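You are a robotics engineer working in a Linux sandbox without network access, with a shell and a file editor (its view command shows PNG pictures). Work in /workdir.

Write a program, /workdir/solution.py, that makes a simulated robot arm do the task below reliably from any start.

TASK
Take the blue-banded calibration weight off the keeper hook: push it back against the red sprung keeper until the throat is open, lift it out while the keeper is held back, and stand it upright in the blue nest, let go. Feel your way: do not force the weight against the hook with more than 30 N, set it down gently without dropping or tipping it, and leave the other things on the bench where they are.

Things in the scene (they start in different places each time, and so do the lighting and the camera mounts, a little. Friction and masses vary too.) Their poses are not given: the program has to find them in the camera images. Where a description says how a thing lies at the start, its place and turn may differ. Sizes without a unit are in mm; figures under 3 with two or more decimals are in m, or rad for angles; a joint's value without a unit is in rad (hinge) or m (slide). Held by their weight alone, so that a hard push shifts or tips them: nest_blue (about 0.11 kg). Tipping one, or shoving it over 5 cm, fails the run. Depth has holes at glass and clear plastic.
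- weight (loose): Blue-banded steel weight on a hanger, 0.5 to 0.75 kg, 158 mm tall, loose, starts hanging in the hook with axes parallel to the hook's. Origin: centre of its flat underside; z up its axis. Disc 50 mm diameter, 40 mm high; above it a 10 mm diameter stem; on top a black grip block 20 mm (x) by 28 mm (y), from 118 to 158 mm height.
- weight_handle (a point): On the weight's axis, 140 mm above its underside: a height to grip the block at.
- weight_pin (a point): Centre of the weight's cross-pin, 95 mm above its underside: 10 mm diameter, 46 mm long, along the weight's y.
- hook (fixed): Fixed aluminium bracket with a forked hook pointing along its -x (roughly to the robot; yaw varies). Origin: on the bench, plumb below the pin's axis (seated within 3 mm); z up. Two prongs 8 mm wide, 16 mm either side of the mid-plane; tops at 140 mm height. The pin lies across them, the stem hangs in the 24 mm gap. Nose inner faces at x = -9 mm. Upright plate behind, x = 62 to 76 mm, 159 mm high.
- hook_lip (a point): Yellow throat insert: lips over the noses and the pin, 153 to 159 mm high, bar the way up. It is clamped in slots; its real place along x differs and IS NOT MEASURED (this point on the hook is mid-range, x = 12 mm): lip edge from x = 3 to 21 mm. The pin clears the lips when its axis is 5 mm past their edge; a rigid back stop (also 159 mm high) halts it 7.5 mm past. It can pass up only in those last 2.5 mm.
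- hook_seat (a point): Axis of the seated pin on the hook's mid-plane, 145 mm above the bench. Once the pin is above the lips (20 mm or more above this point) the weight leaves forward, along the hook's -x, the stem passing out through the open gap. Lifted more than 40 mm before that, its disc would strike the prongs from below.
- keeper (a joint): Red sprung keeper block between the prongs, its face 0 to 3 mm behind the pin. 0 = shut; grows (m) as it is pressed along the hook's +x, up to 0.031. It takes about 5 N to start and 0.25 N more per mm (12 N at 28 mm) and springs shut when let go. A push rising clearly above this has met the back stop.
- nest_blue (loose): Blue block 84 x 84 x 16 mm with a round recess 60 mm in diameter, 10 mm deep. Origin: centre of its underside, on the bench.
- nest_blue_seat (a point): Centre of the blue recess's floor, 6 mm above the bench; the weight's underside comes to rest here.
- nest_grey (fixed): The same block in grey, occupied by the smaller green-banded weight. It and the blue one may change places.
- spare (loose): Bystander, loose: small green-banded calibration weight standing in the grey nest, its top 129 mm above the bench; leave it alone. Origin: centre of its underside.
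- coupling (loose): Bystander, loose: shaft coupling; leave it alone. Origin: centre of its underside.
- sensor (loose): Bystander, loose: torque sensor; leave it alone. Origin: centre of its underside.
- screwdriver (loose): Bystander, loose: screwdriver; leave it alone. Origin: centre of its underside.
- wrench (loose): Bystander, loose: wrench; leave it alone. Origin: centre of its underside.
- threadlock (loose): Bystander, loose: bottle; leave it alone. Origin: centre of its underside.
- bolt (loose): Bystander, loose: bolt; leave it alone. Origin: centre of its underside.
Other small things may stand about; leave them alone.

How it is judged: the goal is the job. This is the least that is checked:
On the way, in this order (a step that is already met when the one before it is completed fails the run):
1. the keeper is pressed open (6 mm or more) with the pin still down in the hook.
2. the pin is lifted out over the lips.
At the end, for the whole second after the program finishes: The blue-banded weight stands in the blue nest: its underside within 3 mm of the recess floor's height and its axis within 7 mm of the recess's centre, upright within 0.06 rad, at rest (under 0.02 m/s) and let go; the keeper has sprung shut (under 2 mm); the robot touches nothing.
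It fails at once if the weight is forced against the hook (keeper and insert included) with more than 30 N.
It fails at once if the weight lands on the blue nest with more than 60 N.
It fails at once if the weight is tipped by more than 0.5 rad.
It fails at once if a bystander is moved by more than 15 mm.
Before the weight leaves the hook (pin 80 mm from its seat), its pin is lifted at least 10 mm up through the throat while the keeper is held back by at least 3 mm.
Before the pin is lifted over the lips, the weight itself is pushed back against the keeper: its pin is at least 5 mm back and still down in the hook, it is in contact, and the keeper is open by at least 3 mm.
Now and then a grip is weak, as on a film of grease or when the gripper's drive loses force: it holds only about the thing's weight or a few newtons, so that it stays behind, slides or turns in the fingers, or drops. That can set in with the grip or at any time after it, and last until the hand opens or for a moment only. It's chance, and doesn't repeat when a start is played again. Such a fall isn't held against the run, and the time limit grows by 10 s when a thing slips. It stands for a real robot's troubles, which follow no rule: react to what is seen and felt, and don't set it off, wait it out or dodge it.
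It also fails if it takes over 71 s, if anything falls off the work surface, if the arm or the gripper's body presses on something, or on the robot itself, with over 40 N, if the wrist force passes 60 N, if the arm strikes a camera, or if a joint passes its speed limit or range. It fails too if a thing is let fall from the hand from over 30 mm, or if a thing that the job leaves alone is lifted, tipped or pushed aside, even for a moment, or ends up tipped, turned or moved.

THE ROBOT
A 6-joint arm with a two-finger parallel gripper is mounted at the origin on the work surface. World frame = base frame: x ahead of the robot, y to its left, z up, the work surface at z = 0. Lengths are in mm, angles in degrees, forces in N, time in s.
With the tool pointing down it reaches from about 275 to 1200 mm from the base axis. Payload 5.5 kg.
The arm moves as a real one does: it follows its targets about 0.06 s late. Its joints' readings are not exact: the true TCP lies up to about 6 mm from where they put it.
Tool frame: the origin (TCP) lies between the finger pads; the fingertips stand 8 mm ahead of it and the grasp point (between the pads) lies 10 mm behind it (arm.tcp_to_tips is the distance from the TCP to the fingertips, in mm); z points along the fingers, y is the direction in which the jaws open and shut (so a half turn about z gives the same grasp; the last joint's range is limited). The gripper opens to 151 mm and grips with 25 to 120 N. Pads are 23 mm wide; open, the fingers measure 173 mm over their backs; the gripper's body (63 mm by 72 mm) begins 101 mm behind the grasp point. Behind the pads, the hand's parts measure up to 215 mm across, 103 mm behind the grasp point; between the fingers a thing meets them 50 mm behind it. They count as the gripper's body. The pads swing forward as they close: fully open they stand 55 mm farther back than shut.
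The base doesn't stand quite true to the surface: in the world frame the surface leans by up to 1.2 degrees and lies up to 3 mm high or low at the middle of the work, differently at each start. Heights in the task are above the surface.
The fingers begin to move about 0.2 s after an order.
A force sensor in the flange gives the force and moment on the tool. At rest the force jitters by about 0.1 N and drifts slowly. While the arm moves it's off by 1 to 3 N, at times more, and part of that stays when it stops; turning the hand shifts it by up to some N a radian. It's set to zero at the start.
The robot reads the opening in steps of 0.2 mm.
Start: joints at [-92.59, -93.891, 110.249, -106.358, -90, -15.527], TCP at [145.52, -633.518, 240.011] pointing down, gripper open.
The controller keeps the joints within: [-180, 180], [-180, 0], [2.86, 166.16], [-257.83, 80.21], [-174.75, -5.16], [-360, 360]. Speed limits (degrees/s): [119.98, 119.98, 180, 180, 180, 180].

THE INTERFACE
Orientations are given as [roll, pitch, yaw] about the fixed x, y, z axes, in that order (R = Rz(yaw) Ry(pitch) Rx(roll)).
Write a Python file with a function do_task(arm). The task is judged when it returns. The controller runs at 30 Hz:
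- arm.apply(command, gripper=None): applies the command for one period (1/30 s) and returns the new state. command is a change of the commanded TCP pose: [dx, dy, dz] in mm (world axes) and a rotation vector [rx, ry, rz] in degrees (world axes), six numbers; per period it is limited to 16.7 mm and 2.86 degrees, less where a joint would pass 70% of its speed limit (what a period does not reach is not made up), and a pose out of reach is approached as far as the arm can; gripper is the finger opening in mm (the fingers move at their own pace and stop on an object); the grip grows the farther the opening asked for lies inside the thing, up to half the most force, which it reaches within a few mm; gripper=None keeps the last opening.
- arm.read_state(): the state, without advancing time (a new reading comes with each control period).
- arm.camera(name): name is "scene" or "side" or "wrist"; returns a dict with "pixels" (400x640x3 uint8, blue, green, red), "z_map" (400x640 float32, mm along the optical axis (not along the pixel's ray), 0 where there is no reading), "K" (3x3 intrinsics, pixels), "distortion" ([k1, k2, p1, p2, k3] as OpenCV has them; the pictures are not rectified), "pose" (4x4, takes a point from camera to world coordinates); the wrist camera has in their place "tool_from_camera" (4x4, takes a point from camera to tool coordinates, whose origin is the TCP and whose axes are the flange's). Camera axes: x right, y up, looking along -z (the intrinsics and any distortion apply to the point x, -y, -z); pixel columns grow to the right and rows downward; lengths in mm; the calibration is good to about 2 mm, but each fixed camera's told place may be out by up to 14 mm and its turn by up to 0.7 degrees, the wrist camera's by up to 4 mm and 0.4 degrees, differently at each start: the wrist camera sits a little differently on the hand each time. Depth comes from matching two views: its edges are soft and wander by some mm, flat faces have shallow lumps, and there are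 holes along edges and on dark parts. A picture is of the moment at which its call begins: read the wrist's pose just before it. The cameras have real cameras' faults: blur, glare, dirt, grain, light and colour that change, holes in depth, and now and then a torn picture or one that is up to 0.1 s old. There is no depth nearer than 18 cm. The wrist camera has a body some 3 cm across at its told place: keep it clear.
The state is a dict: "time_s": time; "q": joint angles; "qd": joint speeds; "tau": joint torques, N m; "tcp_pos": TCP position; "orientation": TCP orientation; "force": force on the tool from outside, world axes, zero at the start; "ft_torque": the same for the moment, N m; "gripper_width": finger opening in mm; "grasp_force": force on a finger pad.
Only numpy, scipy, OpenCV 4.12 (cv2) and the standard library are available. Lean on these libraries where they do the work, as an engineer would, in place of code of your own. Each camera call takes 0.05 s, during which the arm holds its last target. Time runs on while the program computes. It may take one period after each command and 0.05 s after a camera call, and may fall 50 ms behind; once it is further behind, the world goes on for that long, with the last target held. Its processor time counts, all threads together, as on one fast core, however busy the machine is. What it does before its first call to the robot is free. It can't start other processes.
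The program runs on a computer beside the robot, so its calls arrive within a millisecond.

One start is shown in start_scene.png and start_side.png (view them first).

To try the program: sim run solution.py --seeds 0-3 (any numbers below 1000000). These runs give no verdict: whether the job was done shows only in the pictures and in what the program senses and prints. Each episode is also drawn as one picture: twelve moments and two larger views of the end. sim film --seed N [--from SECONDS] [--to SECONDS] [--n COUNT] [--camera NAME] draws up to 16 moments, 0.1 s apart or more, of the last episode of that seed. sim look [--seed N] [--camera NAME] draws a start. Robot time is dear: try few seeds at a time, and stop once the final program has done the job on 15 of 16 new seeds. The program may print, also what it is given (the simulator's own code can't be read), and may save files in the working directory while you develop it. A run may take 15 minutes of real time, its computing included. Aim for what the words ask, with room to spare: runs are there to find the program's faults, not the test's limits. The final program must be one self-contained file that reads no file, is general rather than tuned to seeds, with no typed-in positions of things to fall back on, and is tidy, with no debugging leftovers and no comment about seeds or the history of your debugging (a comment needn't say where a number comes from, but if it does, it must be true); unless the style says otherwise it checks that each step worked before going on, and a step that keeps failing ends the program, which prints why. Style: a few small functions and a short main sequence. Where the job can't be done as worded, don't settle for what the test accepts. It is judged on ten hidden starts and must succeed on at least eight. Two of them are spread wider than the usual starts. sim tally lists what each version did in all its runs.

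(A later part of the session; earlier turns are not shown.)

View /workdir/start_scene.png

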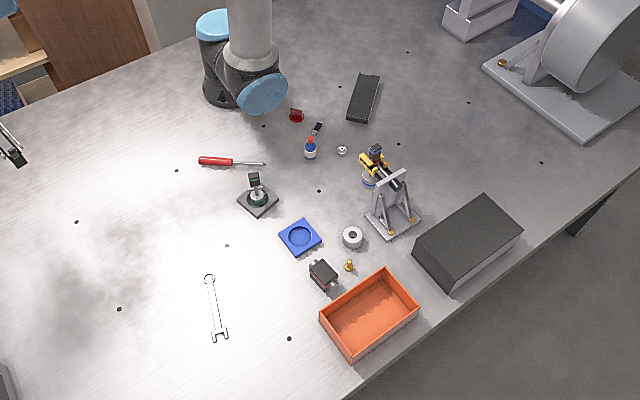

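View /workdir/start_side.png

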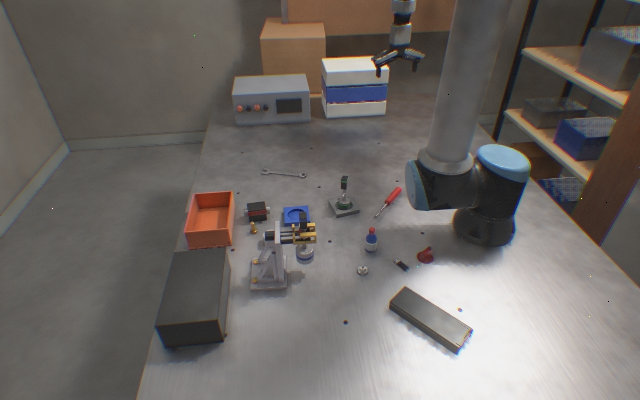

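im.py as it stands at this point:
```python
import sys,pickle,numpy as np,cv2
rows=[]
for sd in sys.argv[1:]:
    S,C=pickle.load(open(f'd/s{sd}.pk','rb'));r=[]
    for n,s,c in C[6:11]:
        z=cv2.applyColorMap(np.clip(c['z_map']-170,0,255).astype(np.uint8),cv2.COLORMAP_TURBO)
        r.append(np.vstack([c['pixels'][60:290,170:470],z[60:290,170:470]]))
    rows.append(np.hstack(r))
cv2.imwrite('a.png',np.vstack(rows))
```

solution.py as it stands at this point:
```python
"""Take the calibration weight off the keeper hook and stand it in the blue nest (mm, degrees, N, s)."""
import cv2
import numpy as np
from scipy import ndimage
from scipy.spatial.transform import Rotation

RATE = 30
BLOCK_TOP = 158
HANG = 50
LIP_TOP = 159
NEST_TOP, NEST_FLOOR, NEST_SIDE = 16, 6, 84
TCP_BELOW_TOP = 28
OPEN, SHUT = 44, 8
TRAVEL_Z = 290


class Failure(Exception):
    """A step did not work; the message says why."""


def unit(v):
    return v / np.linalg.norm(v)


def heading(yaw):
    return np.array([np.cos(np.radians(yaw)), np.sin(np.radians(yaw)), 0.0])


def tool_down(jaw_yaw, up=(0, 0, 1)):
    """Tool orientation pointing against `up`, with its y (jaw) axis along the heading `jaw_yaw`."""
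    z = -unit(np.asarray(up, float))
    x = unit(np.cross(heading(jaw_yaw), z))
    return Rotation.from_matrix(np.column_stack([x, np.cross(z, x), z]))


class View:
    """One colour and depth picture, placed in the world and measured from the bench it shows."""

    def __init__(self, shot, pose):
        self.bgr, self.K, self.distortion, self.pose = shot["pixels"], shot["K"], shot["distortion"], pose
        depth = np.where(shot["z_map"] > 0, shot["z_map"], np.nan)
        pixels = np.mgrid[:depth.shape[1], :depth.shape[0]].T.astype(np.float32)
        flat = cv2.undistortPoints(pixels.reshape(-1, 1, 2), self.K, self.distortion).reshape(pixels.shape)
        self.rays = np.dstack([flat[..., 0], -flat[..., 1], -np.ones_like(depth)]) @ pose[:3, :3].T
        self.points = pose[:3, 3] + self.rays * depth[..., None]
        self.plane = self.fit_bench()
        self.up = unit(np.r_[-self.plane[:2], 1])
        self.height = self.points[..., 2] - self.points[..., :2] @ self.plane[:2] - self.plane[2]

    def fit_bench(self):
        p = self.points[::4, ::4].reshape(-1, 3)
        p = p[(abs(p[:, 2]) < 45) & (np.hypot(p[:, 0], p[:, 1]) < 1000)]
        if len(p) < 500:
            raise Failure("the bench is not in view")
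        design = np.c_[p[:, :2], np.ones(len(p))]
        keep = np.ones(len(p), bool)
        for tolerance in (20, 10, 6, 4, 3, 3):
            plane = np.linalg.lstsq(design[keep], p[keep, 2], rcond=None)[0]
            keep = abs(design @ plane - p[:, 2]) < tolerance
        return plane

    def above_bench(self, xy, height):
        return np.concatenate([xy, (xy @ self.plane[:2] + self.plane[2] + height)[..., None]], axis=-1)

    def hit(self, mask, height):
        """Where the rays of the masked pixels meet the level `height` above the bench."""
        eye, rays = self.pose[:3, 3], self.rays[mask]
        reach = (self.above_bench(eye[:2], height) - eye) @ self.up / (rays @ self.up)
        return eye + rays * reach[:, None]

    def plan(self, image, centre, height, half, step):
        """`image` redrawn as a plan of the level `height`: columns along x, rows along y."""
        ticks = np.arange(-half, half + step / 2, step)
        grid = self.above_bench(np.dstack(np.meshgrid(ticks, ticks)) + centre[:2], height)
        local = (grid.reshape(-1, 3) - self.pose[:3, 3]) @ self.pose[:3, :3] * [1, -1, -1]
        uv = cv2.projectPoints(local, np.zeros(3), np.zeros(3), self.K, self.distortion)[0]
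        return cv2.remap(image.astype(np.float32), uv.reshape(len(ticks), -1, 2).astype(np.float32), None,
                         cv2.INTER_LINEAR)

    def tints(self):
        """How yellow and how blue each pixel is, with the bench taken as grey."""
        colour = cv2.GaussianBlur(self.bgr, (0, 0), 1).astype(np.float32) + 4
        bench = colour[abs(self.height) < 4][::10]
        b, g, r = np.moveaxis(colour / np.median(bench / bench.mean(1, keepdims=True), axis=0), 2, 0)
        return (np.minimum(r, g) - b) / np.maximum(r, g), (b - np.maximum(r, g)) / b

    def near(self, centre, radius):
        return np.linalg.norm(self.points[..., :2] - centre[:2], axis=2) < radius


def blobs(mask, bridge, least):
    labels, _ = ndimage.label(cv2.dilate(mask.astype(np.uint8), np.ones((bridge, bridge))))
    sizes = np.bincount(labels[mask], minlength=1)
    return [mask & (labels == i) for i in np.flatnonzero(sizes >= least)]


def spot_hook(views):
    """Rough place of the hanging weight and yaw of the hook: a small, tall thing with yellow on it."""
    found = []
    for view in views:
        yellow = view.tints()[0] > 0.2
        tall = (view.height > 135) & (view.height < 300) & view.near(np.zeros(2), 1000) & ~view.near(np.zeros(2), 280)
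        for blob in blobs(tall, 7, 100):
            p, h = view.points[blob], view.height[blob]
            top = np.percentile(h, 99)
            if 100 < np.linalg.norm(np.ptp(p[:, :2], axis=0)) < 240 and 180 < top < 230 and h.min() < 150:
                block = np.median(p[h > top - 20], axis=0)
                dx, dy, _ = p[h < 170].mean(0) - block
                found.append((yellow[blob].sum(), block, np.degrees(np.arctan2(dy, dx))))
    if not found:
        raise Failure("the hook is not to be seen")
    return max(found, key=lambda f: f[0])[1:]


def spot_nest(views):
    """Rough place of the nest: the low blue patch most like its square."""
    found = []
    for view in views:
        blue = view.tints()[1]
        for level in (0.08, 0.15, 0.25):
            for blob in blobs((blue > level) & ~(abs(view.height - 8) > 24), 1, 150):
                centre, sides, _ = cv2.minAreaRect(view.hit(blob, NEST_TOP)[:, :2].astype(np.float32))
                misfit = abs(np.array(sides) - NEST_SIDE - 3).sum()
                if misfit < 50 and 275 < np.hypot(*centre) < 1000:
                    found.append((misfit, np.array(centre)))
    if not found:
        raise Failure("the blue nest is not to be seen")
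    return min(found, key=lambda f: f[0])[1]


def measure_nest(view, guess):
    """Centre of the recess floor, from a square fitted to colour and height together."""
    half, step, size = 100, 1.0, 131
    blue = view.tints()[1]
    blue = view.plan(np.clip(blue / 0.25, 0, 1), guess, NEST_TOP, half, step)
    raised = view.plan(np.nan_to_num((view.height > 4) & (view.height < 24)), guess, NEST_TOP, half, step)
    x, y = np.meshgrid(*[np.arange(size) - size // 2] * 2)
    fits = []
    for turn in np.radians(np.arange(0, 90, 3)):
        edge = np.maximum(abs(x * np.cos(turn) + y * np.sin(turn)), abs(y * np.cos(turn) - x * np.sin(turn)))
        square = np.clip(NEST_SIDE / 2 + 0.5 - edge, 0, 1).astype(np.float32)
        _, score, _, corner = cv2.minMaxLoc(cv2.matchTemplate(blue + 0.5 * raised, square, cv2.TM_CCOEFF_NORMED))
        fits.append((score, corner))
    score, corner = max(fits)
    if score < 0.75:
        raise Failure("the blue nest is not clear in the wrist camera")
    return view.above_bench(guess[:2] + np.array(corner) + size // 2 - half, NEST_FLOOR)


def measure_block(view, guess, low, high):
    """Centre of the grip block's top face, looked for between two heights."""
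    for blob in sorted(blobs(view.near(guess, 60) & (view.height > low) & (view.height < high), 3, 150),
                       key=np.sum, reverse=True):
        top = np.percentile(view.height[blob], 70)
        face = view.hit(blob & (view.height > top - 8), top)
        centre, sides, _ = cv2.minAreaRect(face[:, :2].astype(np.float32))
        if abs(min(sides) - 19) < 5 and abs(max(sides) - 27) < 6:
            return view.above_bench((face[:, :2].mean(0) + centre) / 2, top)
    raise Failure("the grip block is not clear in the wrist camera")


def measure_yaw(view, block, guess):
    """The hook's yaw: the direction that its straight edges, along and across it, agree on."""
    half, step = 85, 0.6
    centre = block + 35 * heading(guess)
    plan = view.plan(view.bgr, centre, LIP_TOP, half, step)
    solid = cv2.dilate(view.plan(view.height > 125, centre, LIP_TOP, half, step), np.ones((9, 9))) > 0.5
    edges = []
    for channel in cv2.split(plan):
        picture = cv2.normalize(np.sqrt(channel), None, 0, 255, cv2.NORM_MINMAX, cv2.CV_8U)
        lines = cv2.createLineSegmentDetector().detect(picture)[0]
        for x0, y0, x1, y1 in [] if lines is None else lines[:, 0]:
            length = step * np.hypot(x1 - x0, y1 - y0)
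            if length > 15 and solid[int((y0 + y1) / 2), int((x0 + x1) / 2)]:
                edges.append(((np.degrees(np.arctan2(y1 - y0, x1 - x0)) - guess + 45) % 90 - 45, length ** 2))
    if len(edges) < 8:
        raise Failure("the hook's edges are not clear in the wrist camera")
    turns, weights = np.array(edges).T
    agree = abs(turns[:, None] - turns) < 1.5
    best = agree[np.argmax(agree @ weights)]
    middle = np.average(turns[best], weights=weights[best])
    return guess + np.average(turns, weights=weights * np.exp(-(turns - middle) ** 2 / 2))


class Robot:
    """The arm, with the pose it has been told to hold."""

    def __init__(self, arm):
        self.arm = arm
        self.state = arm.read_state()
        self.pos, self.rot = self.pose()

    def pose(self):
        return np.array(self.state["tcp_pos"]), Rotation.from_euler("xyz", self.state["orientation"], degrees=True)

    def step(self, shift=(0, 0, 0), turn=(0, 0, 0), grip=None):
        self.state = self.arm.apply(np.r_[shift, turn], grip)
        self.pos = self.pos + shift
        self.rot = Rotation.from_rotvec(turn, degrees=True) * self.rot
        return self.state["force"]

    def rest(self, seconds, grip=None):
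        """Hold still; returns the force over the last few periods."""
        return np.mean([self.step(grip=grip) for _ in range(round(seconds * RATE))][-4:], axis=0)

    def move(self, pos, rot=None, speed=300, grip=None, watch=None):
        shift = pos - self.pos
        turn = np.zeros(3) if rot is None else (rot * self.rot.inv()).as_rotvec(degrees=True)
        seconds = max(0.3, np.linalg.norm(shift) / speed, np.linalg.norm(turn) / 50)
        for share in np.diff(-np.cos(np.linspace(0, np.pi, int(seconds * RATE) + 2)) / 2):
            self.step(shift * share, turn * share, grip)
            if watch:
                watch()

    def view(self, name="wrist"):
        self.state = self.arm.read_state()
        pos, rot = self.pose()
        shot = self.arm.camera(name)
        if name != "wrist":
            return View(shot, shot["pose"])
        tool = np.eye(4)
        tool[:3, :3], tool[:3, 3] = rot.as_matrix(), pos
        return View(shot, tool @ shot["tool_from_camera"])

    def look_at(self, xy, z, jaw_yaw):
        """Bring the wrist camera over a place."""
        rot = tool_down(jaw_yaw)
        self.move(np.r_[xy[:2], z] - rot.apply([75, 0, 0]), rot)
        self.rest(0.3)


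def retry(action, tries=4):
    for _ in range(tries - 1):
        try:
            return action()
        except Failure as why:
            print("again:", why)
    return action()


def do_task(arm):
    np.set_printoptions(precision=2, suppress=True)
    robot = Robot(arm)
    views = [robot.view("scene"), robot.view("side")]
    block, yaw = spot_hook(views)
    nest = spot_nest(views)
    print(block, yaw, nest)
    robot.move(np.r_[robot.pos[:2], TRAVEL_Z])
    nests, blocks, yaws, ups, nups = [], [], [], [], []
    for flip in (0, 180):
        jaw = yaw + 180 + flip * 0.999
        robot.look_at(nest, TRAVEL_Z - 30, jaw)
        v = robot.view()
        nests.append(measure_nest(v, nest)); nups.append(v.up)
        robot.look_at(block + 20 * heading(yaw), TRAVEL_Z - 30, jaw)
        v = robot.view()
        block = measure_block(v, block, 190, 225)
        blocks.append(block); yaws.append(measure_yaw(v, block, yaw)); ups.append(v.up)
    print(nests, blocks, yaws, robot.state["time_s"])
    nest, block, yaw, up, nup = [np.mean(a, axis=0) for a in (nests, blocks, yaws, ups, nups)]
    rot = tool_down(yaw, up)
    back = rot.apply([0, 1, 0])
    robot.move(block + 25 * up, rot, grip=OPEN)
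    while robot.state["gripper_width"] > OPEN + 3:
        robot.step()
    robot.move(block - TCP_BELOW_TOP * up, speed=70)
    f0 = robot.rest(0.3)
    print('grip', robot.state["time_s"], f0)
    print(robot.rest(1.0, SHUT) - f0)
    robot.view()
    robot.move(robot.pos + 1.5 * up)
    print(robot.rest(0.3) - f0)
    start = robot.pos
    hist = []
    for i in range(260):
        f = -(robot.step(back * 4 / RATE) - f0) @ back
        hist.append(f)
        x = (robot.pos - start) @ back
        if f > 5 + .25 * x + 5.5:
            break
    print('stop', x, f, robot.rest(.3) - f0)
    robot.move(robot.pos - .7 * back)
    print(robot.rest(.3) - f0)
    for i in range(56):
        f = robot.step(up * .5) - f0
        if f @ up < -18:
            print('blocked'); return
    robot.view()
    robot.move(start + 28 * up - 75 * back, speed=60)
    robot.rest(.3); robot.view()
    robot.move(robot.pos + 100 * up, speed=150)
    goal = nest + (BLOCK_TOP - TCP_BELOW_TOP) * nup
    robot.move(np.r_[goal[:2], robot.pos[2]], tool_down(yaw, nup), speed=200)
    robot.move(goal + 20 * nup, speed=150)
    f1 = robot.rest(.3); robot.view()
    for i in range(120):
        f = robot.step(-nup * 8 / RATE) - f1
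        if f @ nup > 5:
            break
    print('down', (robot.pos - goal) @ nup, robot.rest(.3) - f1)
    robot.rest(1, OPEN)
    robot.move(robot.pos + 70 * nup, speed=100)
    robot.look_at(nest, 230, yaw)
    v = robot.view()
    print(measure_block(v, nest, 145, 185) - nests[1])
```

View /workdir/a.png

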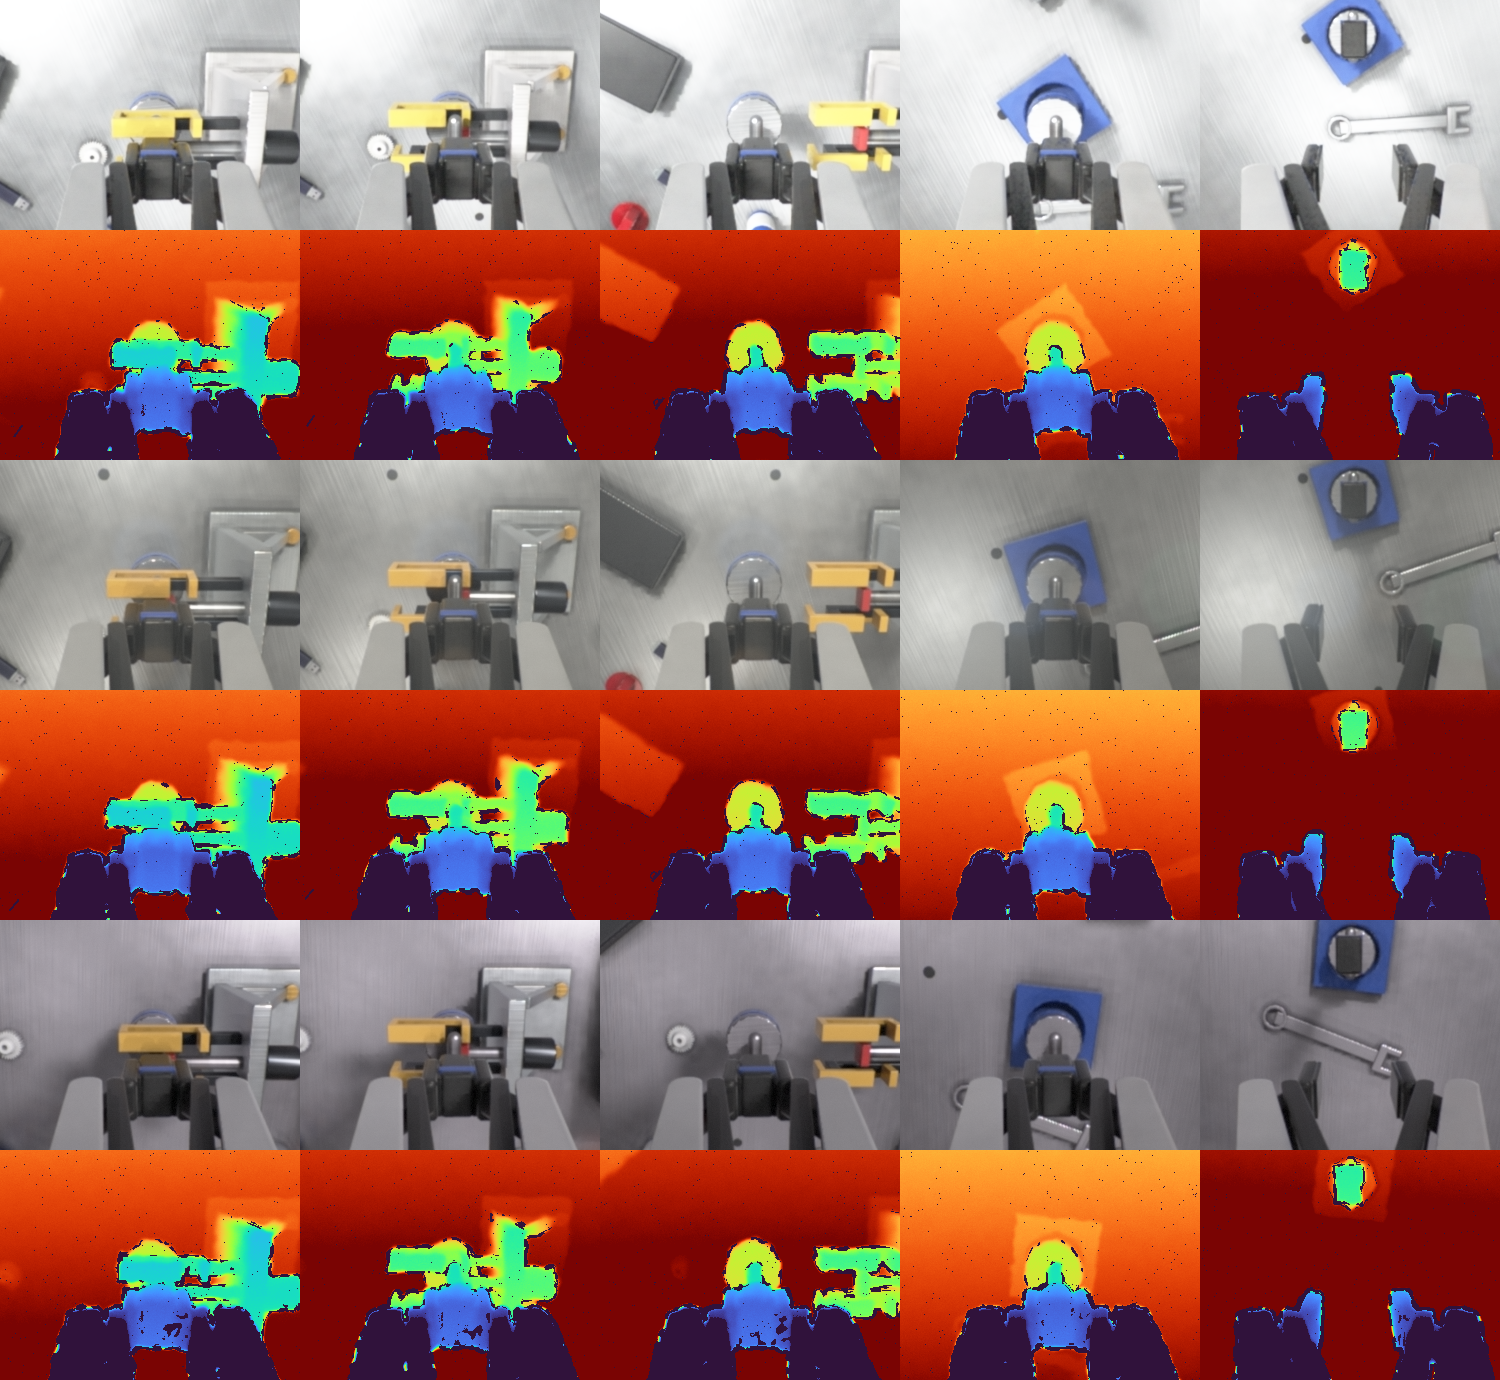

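```bash
cd /workdir; cp solution.py v1_solution.py; cat > solution.py <<'E'
"""Take the calibration weight off the keeper hook and stand it in the blue nest.

The fixed cameras give rough places, the wrist camera exact ones, and the back stop and the nest's
floor are found by touch. Units: mm, degrees, N, s. Heights are above the bench.
"""
from dataclasses import dataclass

import cv2
import numpy as np
from scipy import ndimage, sparse
from scipy.spatial.transform import Rotation

RATE = 30
WEIGHT_TALL, DISC_TALL, DISC_RADIUS = 158, 40, 25
HUNG_TOP, LIP_TOP = 208, 159        # top of the hanging weight; top of the lips
NEST_TOP, NEST_FLOOR, NEST_SIDE = 16, 6, 84
GRIP_DEPTH = 28                     # TCP below the weight's top
HANG = WEIGHT_TALL - GRIP_DEPTH     # TCP above the weight's underside
OPEN, SHUT = 44, 8                  # finger openings asked for around the 20 mm block
PIN_LEVER = 0.41                    # m from the force sensor to the pin of the held weight
LIFT, EXIT = 29, 88                 # up through the throat; forward until clear of the lips
CLEARANCE = 45                      # under the carried weight: more than it can slide in the fingers
LOOK_Z, TRAVEL_Z = 260, 320
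CELL = 5                            # grid of the obstacle map


class Failure(Exception):
    """A step did not work; the message says why."""


@dataclass
class Scene:
    block: np.ndarray       # top of the weight as it hung at the start
    yaw: float              # of the hook
    up: np.ndarray          # normal of the bench
    nest: np.ndarray        # centre of the recess floor
    corner: np.ndarray      # xy of the map's first cell
    terrain: np.ndarray     # per cell, the lowest the weight's underside can go there


def retry(action, tries=4):
    for _ in range(tries - 1):
        try:
            return action()
        except Failure as why:
            print("looking again:", why)
    return action()


def unit(v):
    return v / np.linalg.norm(v)


def heading(yaw):
    return np.array([np.cos(np.radians(yaw)), np.sin(np.radians(yaw)), 0.0])


def tool_down(jaw_yaw, up=(0, 0, 1)):
    """Tool orientation pointing against `up`, with the jaws opening along the heading `jaw_yaw`."""
    z = -unit(np.asarray(up, float))
    x = unit(np.cross(heading(jaw_yaw), z))
    return Rotation.from_matrix(np.column_stack([x, np.cross(z, x), z]))


def transform(rot, pos):
    return np.vstack([np.c_[rot.as_matrix(), pos], [0, 0, 0, 1]])


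# ---------------------------------------------------------------- seeing

class View:
    """One colour and depth picture, placed in the world and measured from the bench it shows."""

    def __init__(self, shot, pose):
        self.bgr, self.K, self.distortion, self.pose = shot["pixels"], shot["K"], shot["distortion"], pose
        self.depth = np.where(shot["z_map"] > 0, shot["z_map"], np.nan)
        pixels = np.mgrid[:self.depth.shape[1], :self.depth.shape[0]].T.astype(np.float32)
        flat = cv2.undistortPoints(pixels.reshape(-1, 1, 2), self.K, self.distortion).reshape(pixels.shape)
        self.rays = np.dstack([flat[..., 0], -flat[..., 1], -np.ones_like(self.depth)]) @ pose[:3, :3].T
        self.points = pose[:3, 3] + self.rays * self.depth[..., None]
        self.plane = self.fit_bench()
        self.up = unit(np.r_[-self.plane[:2], 1])
        self.height = self.points[..., 2] - self.points[..., :2] @ self.plane[:2] - self.plane[2]

    def fit_bench(self):
        p = self.points[::4, ::4].reshape(-1, 3)
        p = p[(abs(p[:, 2]) < 45) & (np.hypot(p[:, 0], p[:, 1]) < 1000)]
        if len(p) < 500:
            raise Failure("the bench is not in view")
        design = np.c_[p[:, :2], np.ones(len(p))]
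        keep = np.ones(len(p), bool)
        for tolerance in (20, 10, 6, 4, 3, 3):
            plane = np.linalg.lstsq(design[keep], p[keep, 2], rcond=None)[0]
            keep = abs(design @ plane - p[:, 2]) < tolerance
        return plane

    def above_bench(self, xy, height):
        return np.concatenate([xy, (xy @ self.plane[:2] + self.plane[2] + height)[..., None]], axis=-1)

    def near(self, centre, radius):
        return np.linalg.norm(self.points[..., :2] - centre[:2], axis=2) < radius

    def hit(self, mask, height):
        """The xy at which the rays of the masked pixels meet the level `height`."""
        eye, rays = self.pose[:3, 3], self.rays[mask]
        reach = (self.above_bench(eye[:2], height) - eye) @ self.up / (rays @ self.up)
        return (eye + rays * reach[:, None])[:, :2].astype(np.float32)

    def plan(self, image, centre, height, half, step):
        """`image` redrawn as a plan of the level `height`: columns along x, rows along y."""
        ticks = np.arange(-half, half + step / 2, step)
        grid = self.above_bench(np.dstack(np.meshgrid(ticks, ticks)) + centre[:2], height)
        local = (grid.reshape(-1, 3) - self.pose[:3, 3]) @ self.pose[:3, :3] * [1, -1, -1]
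        uv = cv2.projectPoints(local, np.zeros(3), np.zeros(3), self.K, self.distortion)[0]
        uv = uv.reshape(len(ticks), -1, 2).astype(np.float32)
        return cv2.remap(image.astype(np.float32), uv, None, cv2.INTER_LINEAR)

    def tints(self):
        """How yellow and how blue each pixel is, with the bench taken as grey."""
        colour = cv2.GaussianBlur(self.bgr, (0, 0), 1).astype(np.float32) + 4
        bench = colour[abs(self.height) < 4][::10]
        b, g, r = np.moveaxis(colour / np.median(bench / bench.mean(1, keepdims=True), axis=0), 2, 0)
        return (np.minimum(r, g) - b) / np.maximum(r, g), (b - np.maximum(r, g)) / b


def blobs(mask, bridge, least):
    """The mask's patches of at least `least` pixels, joined across gaps under `bridge` pixels."""
    labels, _ = ndimage.label(cv2.dilate(mask.astype(np.uint8), np.ones((bridge, bridge))))
    return [mask & (labels == i) for i in np.flatnonzero(np.bincount(labels[mask]) >= least)]


def spot_hook(views):
    """Rough place of the hanging weight and yaw of the hook: a compact, tall thing with yellow on it."""
    found = []
    for view in views:
        yellow = view.tints()[0] > 0.2
        in_reach = view.near(np.zeros(2), 1000) & ~view.near(np.zeros(2), 280)
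        for blob in blobs(in_reach & (view.height > 135) & (view.height < 300), 7, 100):
            p, h = view.points[blob], view.height[blob]
            top = np.percentile(h, 99)
            if 100 < np.linalg.norm(np.ptp(p[:, :2], axis=0)) < 240 and abs(top - HUNG_TOP) < 25 and h.min() < 150:
                block = np.median(p[h > top - 20], axis=0)
                dx, dy, _ = p[h < 170].mean(0) - block
                found.append((yellow[blob].sum(), block, np.degrees(np.arctan2(dy, dx))))
    if not any(f[0] for f in found):
        raise Failure("the hook is not to be seen")
    return max(found, key=lambda f: f[0])[1:]


def spot_nest(views):
    """Rough place of the nest: the low blue patch most like its square."""
    found = []
    for view in views:
        blue = view.tints()[1]
        for level in (0.08, 0.15, 0.25):
            for blob in blobs((blue > level) & ~(abs(view.height - NEST_TOP / 2) > 24), 1, 150):
                centre, sides, _ = cv2.minAreaRect(view.hit(blob, NEST_TOP))
                misfit = abs(np.array(sides) - NEST_SIDE).sum()
                if misfit < 55 and 275 < np.hypot(*centre) < 1000:
                    found.append((misfit, np.array(centre)))
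    if not found:
        raise Failure("the blue nest is not to be seen")
    return min(found, key=lambda f: f[0])[1]


def measure_nest(view, guess):
    """Centre of the recess floor, from a square fitted to colour and height together."""
    half, size = 105, 131
    covered = view.near(guess, 35) & (view.height > 24)
    raised = (view.height > 4) & (view.height < 24)
    likeness = np.where(covered, 1.5, np.clip(view.tints()[1] / 0.25, 0, 1) + 0.5 * raised)
    plan = view.plan(likeness, guess, NEST_TOP, half, 1.0)
    x, y = np.meshgrid(*[np.arange(size) - size // 2] * 2)
    fits = []
    for c, s, _ in map(heading, range(0, 90, 3)):
        square = np.clip(NEST_SIDE / 2 + 0.5 - np.maximum(abs(x * c + y * s), abs(y * c - x * s)), 0, 1)
        _, score, _, corner = cv2.minMaxLoc(cv2.matchTemplate(plan, square.astype(np.float32), cv2.TM_CCOEFF_NORMED))
        fits.append((score, corner))
    score, corner = max(fits)
    if score < 0.7:
        raise Failure("the blue nest is not clear in the wrist camera")
    return view.above_bench(guess[:2] + np.array(corner) + size // 2 - half, NEST_FLOOR)


def measure_block(view, guess):
    """Centre of the grip block's top face, hanging or standing, and the yaw of its short side."""
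    for low, high in ((HUNG_TOP - 18, HUNG_TOP + 30), (WEIGHT_TALL - 12, WEIGHT_TALL + 26)):
        for blob in blobs(view.near(guess, 100) & (view.height > low) & (view.height < high), 5, 120):
            top = np.percentile(view.height[blob], 70)
            face = view.hit(blob & (view.height > top - 8), top)
            centre, sides, turn = cv2.minAreaRect(face)
            if abs(min(sides) - 19) < 5 and abs(max(sides) - 27) < 6:
                return view.above_bench((face.mean(0) + centre) / 2, top), turn + 90 * (sides[0] > sides[1])
    raise Failure("the weight's grip block is not to be seen upright")


def measure_yaw(view, block, guess):
    """The hook's yaw: the direction that its straight edges, along and across it, agree on."""
    frame = block + 35 * heading(guess), LIP_TOP, 85, 0.6
    solid = cv2.dilate(view.plan(view.height > 125, *frame), np.ones((9, 9))) > 0.5
    edges = []
    for channel in cv2.split(view.plan(view.bgr, *frame)):
        picture = cv2.normalize(np.sqrt(channel), None, 0, 255, cv2.NORM_MINMAX, cv2.CV_8U)
        lines = cv2.createLineSegmentDetector().detect(picture)[0]
        for x0, y0, x1, y1 in [] if lines is None else lines[:, 0]:
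            length = np.hypot(x1 - x0, y1 - y0)
            if length > 25 and solid[int((y0 + y1) / 2), int((x0 + x1) / 2)]:
                edges.append(((np.degrees(np.arctan2(y1 - y0, x1 - x0)) - guess + 45) % 90 - 45, length ** 2))
    if len(edges) < 8:
        raise Failure("the hook's edges are not clear in the wrist camera")
    turns, weights = np.array(edges).T
    agree = abs(turns[:, None] - turns) < 1.5
    best = agree[np.argmax(agree @ weights)]
    middle = np.average(turns[best], weights=weights[best])
    return guess + np.average(turns, weights=weights * np.exp(-(turns - middle) ** 2 / 2))


def measure_slide(points):
    """How far the block has slid down between the pads, from points in the tool frame."""
    x, y, z = points.T
    top = z[(abs(x) < 9) & (abs(y) < 6) & (z < 20)]
    if len(top) < 25:
        raise Failure("the block is not to be seen in the fingers")
    return np.median(top) + GRIP_DEPTH


def measure_underside(points):
    """Centre of the held weight's underside in the tool frame, from the near half of its disc."""
    x, y, z = points.T
    nominal = HANG - DISC_TALL
    disc = (np.hypot(x, y) < 45) & (z > nominal - 10) & (z < nominal + 40)
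    if disc.sum() > 300:
        level = np.percentile(z[disc], 35)
        face = disc & (abs(z - level) < 5)
        left, right = np.percentile(y[face], [0.5, 99.5])
        if abs(right - left - 2 * DISC_RADIUS) < 7:
            return np.array([np.percentile(x[face], 99.5) - (right - left) / 2, (left + right) / 2, level + DISC_TALL])
    raise Failure("the disc is not to be seen under the hand")


def map_terrain(views, ends):
    """Lowest safe height of the weight's underside around `ends`; what gave no depth counts as tall."""
    corner = np.min(ends, axis=0) - 260
    shape = ((np.max(ends, axis=0) + 260 - corner) / CELL).astype(int)
    heights = np.full(shape, -1.0)
    for view in views:
        above_fingers = np.indices(view.depth.shape)[0] < 0.55 * len(view.depth)
        steady = above_fingers & (np.hypot(*np.gradient(view.depth)) < 5) & (view.height > -15)
        cells = np.round((view.points[steady, :2] - corner) / CELL).astype(int)
        inside = ((cells >= 0) & (cells < shape)).all(axis=1)
        np.maximum.at(heights, tuple(cells[inside].T), view.height[steady][inside].clip(0))
    heights[ndimage.binary_opening(heights < 0, np.ones((3, 3)))] = 120

    def highest_within(radius):
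        return cv2.dilate(heights, cv2.getStructuringElement(cv2.MORPH_ELLIPSE, (2 * (radius // CELL) + 1,) * 2))

    under_disc, under_hand = highest_within(DISC_RADIUS + 15), highest_within(65)
    return corner, np.maximum(under_disc, under_hand - HANG + 5).clip(0)


def terrain_at(scene, xy):
    cells = (np.reshape(xy, (-1, 2)) - scene.corner) / CELL
    return ndimage.map_coordinates(scene.terrain, cells.T, order=1, mode="nearest")


def tcp_over(scene, xy, height):
    """TCP positions that hold the weight's underside at `height` over the places `xy`."""
    bench = scene.nest[2] - NEST_FLOOR - (xy - scene.nest[:2]) @ scene.up[:2]
    return np.c_[xy, bench + height] + HANG * scene.up


def plan_route(scene, start):
    """A TCP path to above the nest that keeps low, and over bare bench wherever it can."""
    cost = ndimage.gaussian_filter(1 + 4 * (scene.terrain > 6) + scene.terrain / 10, 1.5)
    index = np.arange(cost.size).reshape(cost.shape)
    pairs = ((index[1:], index[:-1], 1), (index[:, 1:], index[:, :-1], 1),
             (index[1:, 1:], index[:-1, :-1], 2 ** 0.5), (index[1:, :-1], index[:-1, 1:], 2 ** 0.5))
    a, b, length = np.hstack([[a.ravel(), b.ravel(), np.full(a.size, d)] for a, b, d in pairs])
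    a, b = a.astype(int), b.astype(int)
    graph = sparse.csr_matrix((length * (cost.flat[a] + cost.flat[b]), (a, b)), shape=(cost.size,) * 2)
    first, last = (np.ravel_multi_index(np.round((p[:2] - scene.corner) / CELL).astype(int), cost.shape, mode="clip")
                   for p in (start, scene.nest))
    towards = sparse.csgraph.dijkstra(graph, directed=False, indices=last, return_predecessors=True)[1]
    cells = [first]
    while cells[-1] != last:
        cells.append(towards[cells[-1]])
    xy = scene.corner + CELL * np.transpose(np.unravel_index(cells, cost.shape))
    xy = ndimage.gaussian_filter1d(np.pad(xy, ((8, 8), (0, 0)), mode="edge"), 3, axis=0, mode="nearest")
    height = ndimage.uniform_filter1d(ndimage.maximum_filter1d(terrain_at(scene, xy), 5), 5)
    return tcp_over(scene, xy, height + CLEARANCE)


# ---------------------------------------------------------------- the robot

class Robot:
    """The arm, with the pose it has been told to hold and the force felt since the last tare."""

    def __init__(self, arm):
        self.arm = arm
        self.state = arm.read_state()
        self.pos, self.rot = self.pose()
        self.zero = np.zeros(6)
        self.camera_fix = np.eye(4)

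    def pose(self):
        return np.array(self.state["tcp_pos"]), Rotation.from_euler("xyz", self.state["orientation"], degrees=True)

    def step(self, shift=(0, 0, 0), turn=(0, 0, 0), grip=None):
        self.state = self.arm.apply(np.r_[shift, turn], grip)
        self.pos = self.pos + shift
        self.rot = Rotation.from_rotvec(turn, degrees=True) * self.rot

    def felt(self):
        """Force and moment on the tool."""
        return np.r_[self.state["force"], self.state["ft_torque"]] - self.zero

    def rest(self, seconds, grip=None):
        """Hold still; returns what was felt over the last few periods."""
        readings = []
        for _ in range(round(seconds * RATE)):
            self.step(grip=grip)
            readings.append(self.felt())
        return np.mean(readings[-4:], axis=0)

    def tare(self):
        self.zero = self.zero + self.rest(0.3)

    def support(self):
        """Upward force on the hand."""
        return self.felt()[2]

    def resistance(self):
        """Force on the pin against the tool's y axis, taken from the moment, which is the quieter signal."""
        return self.felt()[3:] @ self.rot.apply([1, 0, 0]) / PIN_LEVER

    def empty(self):
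        return self.state["gripper_width"] < 14

    def weak(self):
        return self.empty() or self.state["grasp_force"] < 35

    def move(self, path, speed, rot=None, grip=None, until=None):
        """Ease to a point, or along several; returns True if `until` stopped it on the way."""
        path = np.vstack([self.pos, path])
        along = np.r_[0, np.cumsum(np.linalg.norm(np.diff(path, axis=0), axis=1))]
        turn = np.zeros(3) if rot is None else (rot * self.rot.inv()).as_rotvec(degrees=True)
        seconds = max(0.3, along[-1] / speed, np.linalg.norm(turn) / 55)
        shares = (1 - np.cos(np.linspace(0, np.pi, int(seconds * RATE) + 2))) / 2
        for share, gain in zip(shares[1:], np.diff(shares)):
            self.step([np.interp(share * along[-1], along, axis) for axis in path.T] - self.pos, turn * gain, grip)
            if until and until():
                self.step(self.pose()[0] - self.pos)
                return True
        return False

    def creep(self, direction, distance, speed, until):
        """Go straight at an even pace; returns True if `until` stopped it on the way."""
        for _ in range(round(distance * RATE / speed)):
            self.step(direction * speed / RATE)
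            if until():
                return True
        return False

    def view(self, name="wrist"):
        self.state = self.arm.read_state()
        pos, rot = self.pose()
        shot = self.arm.camera(name)
        if name != "wrist":
            return View(shot, shot["pose"])
        return View(shot, transform(rot, pos) @ self.camera_fix @ shot["tool_from_camera"])

    def in_hand(self, measure):
        """Apply `measure` to what the wrist camera sees, given in the tool frame."""
        def attempt():
            points = self.view().points
            pos, rot = self.pose()
            return measure((points[np.isfinite(points[..., 2])] - pos) @ rot.as_matrix())
        return retry(attempt, 3)

    def look_at(self, xy, jaw_yaw, z=LOOK_Z):
        """Bring the wrist camera over a place and let the arm settle."""
        rot = tool_down(jaw_yaw)
        if self.pos[2] < z - 10:
            self.move(np.r_[self.pos[:2], z], 150)
        self.move(np.r_[xy[:2], z] - rot.apply([70, 0, 0]), 290, rot)
        self.rest(0.3)
        self.pos, self.rot = self.pose()


# ---------------------------------------------------------------- the steps

def sight_hook(robot, block, yaw):
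    view = robot.view()
    block = measure_block(view, block)[0]
    return view, block, measure_yaw(view, block, yaw)


def survey_hook(robot, block, yaw):
    """Measure the hook from two opposite hand turns; their disagreement is the camera's mounting error."""
    sights = []
    for side in (180, 1):
        robot.look_at(block + 20 * heading(yaw), yaw + side, LOOK_Z)
        view, block, yaw = retry(lambda: sight_hook(robot, block, yaw))
        sights.append((block, yaw, view.up))
    blocks, yaws, ups = map(np.array, zip(*sights))
    if np.ptp(yaws) > 2 or np.linalg.norm(blocks[1] - blocks[0]) > 16:
        raise Failure("the two views of the hook disagree")
    tilt = Rotation.align_vectors([ups.mean(0)], [ups[1]])[0]
    tool = transform(robot.rot, robot.pos)
    robot.camera_fix = np.linalg.inv(tool) @ transform(tilt, blocks.mean(0) - tilt.apply(blocks[1])) @ tool
    return blocks.mean(0), yaws.mean(), unit(ups.mean(0))


def survey(robot):
    """Find the hook and the nest, and map what stands between them."""
    block, yaw = retry(lambda: spot_hook([robot.view("scene"), robot.view("side")]))
    nest = retry(lambda: spot_nest([robot.view("scene"), robot.view("side")]))
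    robot.move(np.r_[robot.pos[:2], TRAVEL_Z], 150)
    block, yaw, up = survey_hook(robot, block, yaw)
    views = [robot.view()]
    for xy in np.linspace(block[:2], nest, int(np.linalg.norm(nest - block[:2]) / 200) + 2)[1:]:
        robot.look_at(xy, yaw)
        views.append(robot.view())
    nest = retry(lambda: measure_nest(robot.view(), nest))
    return Scene(block, yaw, up, nest, *map_terrain(views, [block[:2], nest[:2]]))


def grip(robot, scene, block, yaw):
    """Take the block by its broad faces, so that a push on the keeper cannot turn it in the fingers."""
    robot.move(block + 30 * scene.up, 250, tool_down(yaw, scene.up), OPEN)
    for _ in range(2 * RATE):
        if abs(robot.state["gripper_width"] - OPEN) > 3:
            robot.step()
    robot.tare()
    if robot.move(block - GRIP_DEPTH * scene.up, 45, until=lambda: robot.support() > 8):
        raise Failure("the fingers met something on the way down")
    robot.tare()
    robot.rest(0.7, SHUT)
    if robot.weak() or robot.state["gripper_width"] > 25:
        raise Failure("the grip did not take")


def check_hold(robot):
    load = -robot.rest(0.25)[2]
    if robot.weak() or load < 2.5 or robot.in_hand(measure_slide) > 4:
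        raise Failure("the weight is slipping in the fingers")


def push_to_stop(robot, back):
    """Press the keeper back until the force leaves the spring's gentle slope, then ease off the stop."""
    start, forces = robot.pos, [0.0] * 8

    def at_stop():
        forces.append(robot.resistance())
        on_spring = forces[-8] > 3.5 and (robot.pos - start) @ back > 6.5
        return robot.weak() or forces[-1] > 18 or (on_spring and forces[-1] > forces[-8] + 2.5)

    if not robot.creep(back, 36, 4.5, at_stop):
        raise Failure("no back stop was felt")
    if robot.weak():
        raise Failure("the grip gave way against the keeper")
    robot.move(robot.pos - 1.1 * back, 5)


def lift_through_throat(robot, up, goal):
    def hindered():
        return robot.weak() or robot.support() < -16

    if robot.creep(up, 7, 5, hindered) or robot.creep(up, (goal - robot.pos) @ up, 20, hindered):
        raise Failure("the weight did not come up through the throat")


def rehang(robot, seat, back, up):
    """Rest the weight on the prongs or the lips again and let the keeper shut."""
    robot.creep(-up, (robot.pos - seat) @ up, 12, lambda: robot.support() > 2)
    robot.creep(-back, (robot.pos - seat) @ back, 15, lambda: robot.resistance() < -5)


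def unhook(robot, scene):
    """Push back, lift and come forward, until the weight hangs free in front of the hook."""
    back, up, start = robot.rot.apply([0, 1, 0]), scene.up, robot.pos
    seat = scene.block - GRIP_DEPTH * up
    over_lips = start + (LIFT - (start - seat) @ up) * up
    try:
        if (start - seat) @ up < 10:
            robot.move(start + 2.2 * up, 5)
            check_hold(robot)
            push_to_stop(robot, back)
        lift_through_throat(robot, up, over_lips)
        check_hold(robot)
        if robot.move(over_lips, 20, until=lambda: robot.weak() or robot.resistance() < -5):
            raise Failure("the weight did not come forward over the lips")
        check_hold(robot)
    except Failure:
        rehang(robot, start, back, up)
        raise
    if robot.move(seat + LIFT * up - EXIT * back, 90, until=lambda: abs(robot.resistance()) > 8):
        raise Failure("the weight caught on its way out of the hook")


def lower(robot, up, gap):
    """Lower the weight through about `gap` until it is borne; returns how much too early that was."""
    start = robot.pos
    robot.tare()
    if not robot.move(start - max(gap - 13, 0) * up, 35, until=lambda: robot.empty() or robot.support() > 5):
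        robot.creep(-up, min(gap, 13) + 8, 9, lambda: robot.empty() or robot.support() > 4)
    return gap - (start - robot.pos) @ up


def carry(robot, scene):
    """Take the weight to above the nest; if the grip weakens, put it down at the next bare place."""
    def must_stop():
        return robot.empty() or (robot.weak() and terrain_at(scene, robot.pos[:2])[0] < 6)

    route = plan_route(scene, robot.pos - HANG * scene.up)
    if robot.move(route, 130, until=must_stop):
        if not robot.empty():
            lower(robot, scene.up, robot.pos[2] - tcp_over(scene, robot.pos[None, :2], 0)[0, 2])
        raise Failure("the grip gave way while carrying")


def place(robot, scene):
    """Centre the disc, as seen in the hand, over the recess and set it down."""
    robot.rest(0.2)
    offset = scene.nest - robot.pos - robot.rot.apply(robot.in_hand(measure_underside))
    gap = -offset @ scene.up
    robot.move(robot.pos + offset + gap * scene.up, 40)
    early = lower(robot, scene.up, gap)
    if abs(early) > 6:
        raise Failure(f"the weight did not meet the recess floor where it should ({early:+.0f} mm)")


def let_go(robot, scene, yaw):
    """Open the hand, rise, and see where the weight has come to be."""
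    robot.rest(0.7, OPEN)
    here = robot.pos
    robot.look_at(here, yaw, max(here[2] + 60, LOOK_Z - 20))
    block, block_yaw = retry(lambda: measure_block(robot.view(), here))
    return block, yaw + (block_yaw - yaw + 90) % 180 - 90


def in_nest(robot, scene, block):
    """Whether the weight stands in the recess; the nest is measured anew, as it may have been nudged."""
    if np.linalg.norm(block[:2] - scene.nest[:2]) > 70:
        return False
    scene.nest = retry(lambda: measure_nest(robot.view(), scene.nest))
    miss = block - WEIGHT_TALL * scene.up - scene.nest
    return np.hypot(*miss[:2]) < 7.5 and abs(miss[2]) < 4


def move_weight(robot, scene):
    block, yaw = scene.block, scene.yaw
    for _ in range(5):
        on_hook = (block - scene.block) @ scene.up > -15
        yaw = scene.yaw if on_hook else yaw
        try:
            grip(robot, scene, block, yaw)
            if on_hook:
                unhook(robot, scene)
            carry(robot, scene)
            place(robot, scene)
        except Failure as why:
            print(f"{robot.state['time_s']:.1f} s: {why}")
        block, yaw = let_go(robot, scene, yaw)
        if in_nest(robot, scene, block):
            return
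    raise Failure("the weight is still not in the nest after five tries")


def do_task(arm):
    robot = Robot(arm)
    try:
        move_weight(robot, survey(robot))
        print("done: the weight stands in the blue nest")
    except Failure as why:
        print("stopped:", why)
E
cat > v8.py <<'E'
import solution as S,pickle,numpy as np
from scipy.spatial.transform import Rotation as Rot
np.set_printoptions(precision=2,suppress=True)
print(S.sparse.csgraph)
for sd in range(4):
    _,C=pickle.load(open(f'd/s{sd}.pk','rb'))
    for n,s,c in C[6:10]:
        R=Rot.from_euler('xyz',s['orientation'],degrees=True);v=S.View(c,S.transform(R,s['tcp_pos'])@c['tool_from_camera'])
        p=(v.points[np.isfinite(v.depth)]-s['tcp_pos'])@R.as_matrix()
        try:u=S.measure_underside(p)
        except S.Failure as e:u=None
        print(sd,round(S.measure_slide(p),1),u)
E
python3 v8.py
```

```text
0 0.5 [ -4.01   1.44 130.96]
0 0.5 None
0 0.7 [  0.76   1.02 130.43]
0 0.6 [ -0.19   0.73 130.47]
1 0.3 None
1 0.3 None
1 0.2 [  1.53  -2.1  130.28]
1 0.3 [  1.01  -2.36 130.31]
2 -0.2 None
2 2.2 None
2 2.2 [ -0.46   0.5  132.49]
2 2.2 [ -1.55   0.96 132.61]
3 0.4 [  0.66  -3.   130.7 ]
3 0.4 None
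3 0.4 [  2.17  -0.89 130.3 ]
3 0.4 [  1.62  -0.12 130.5 ]
```

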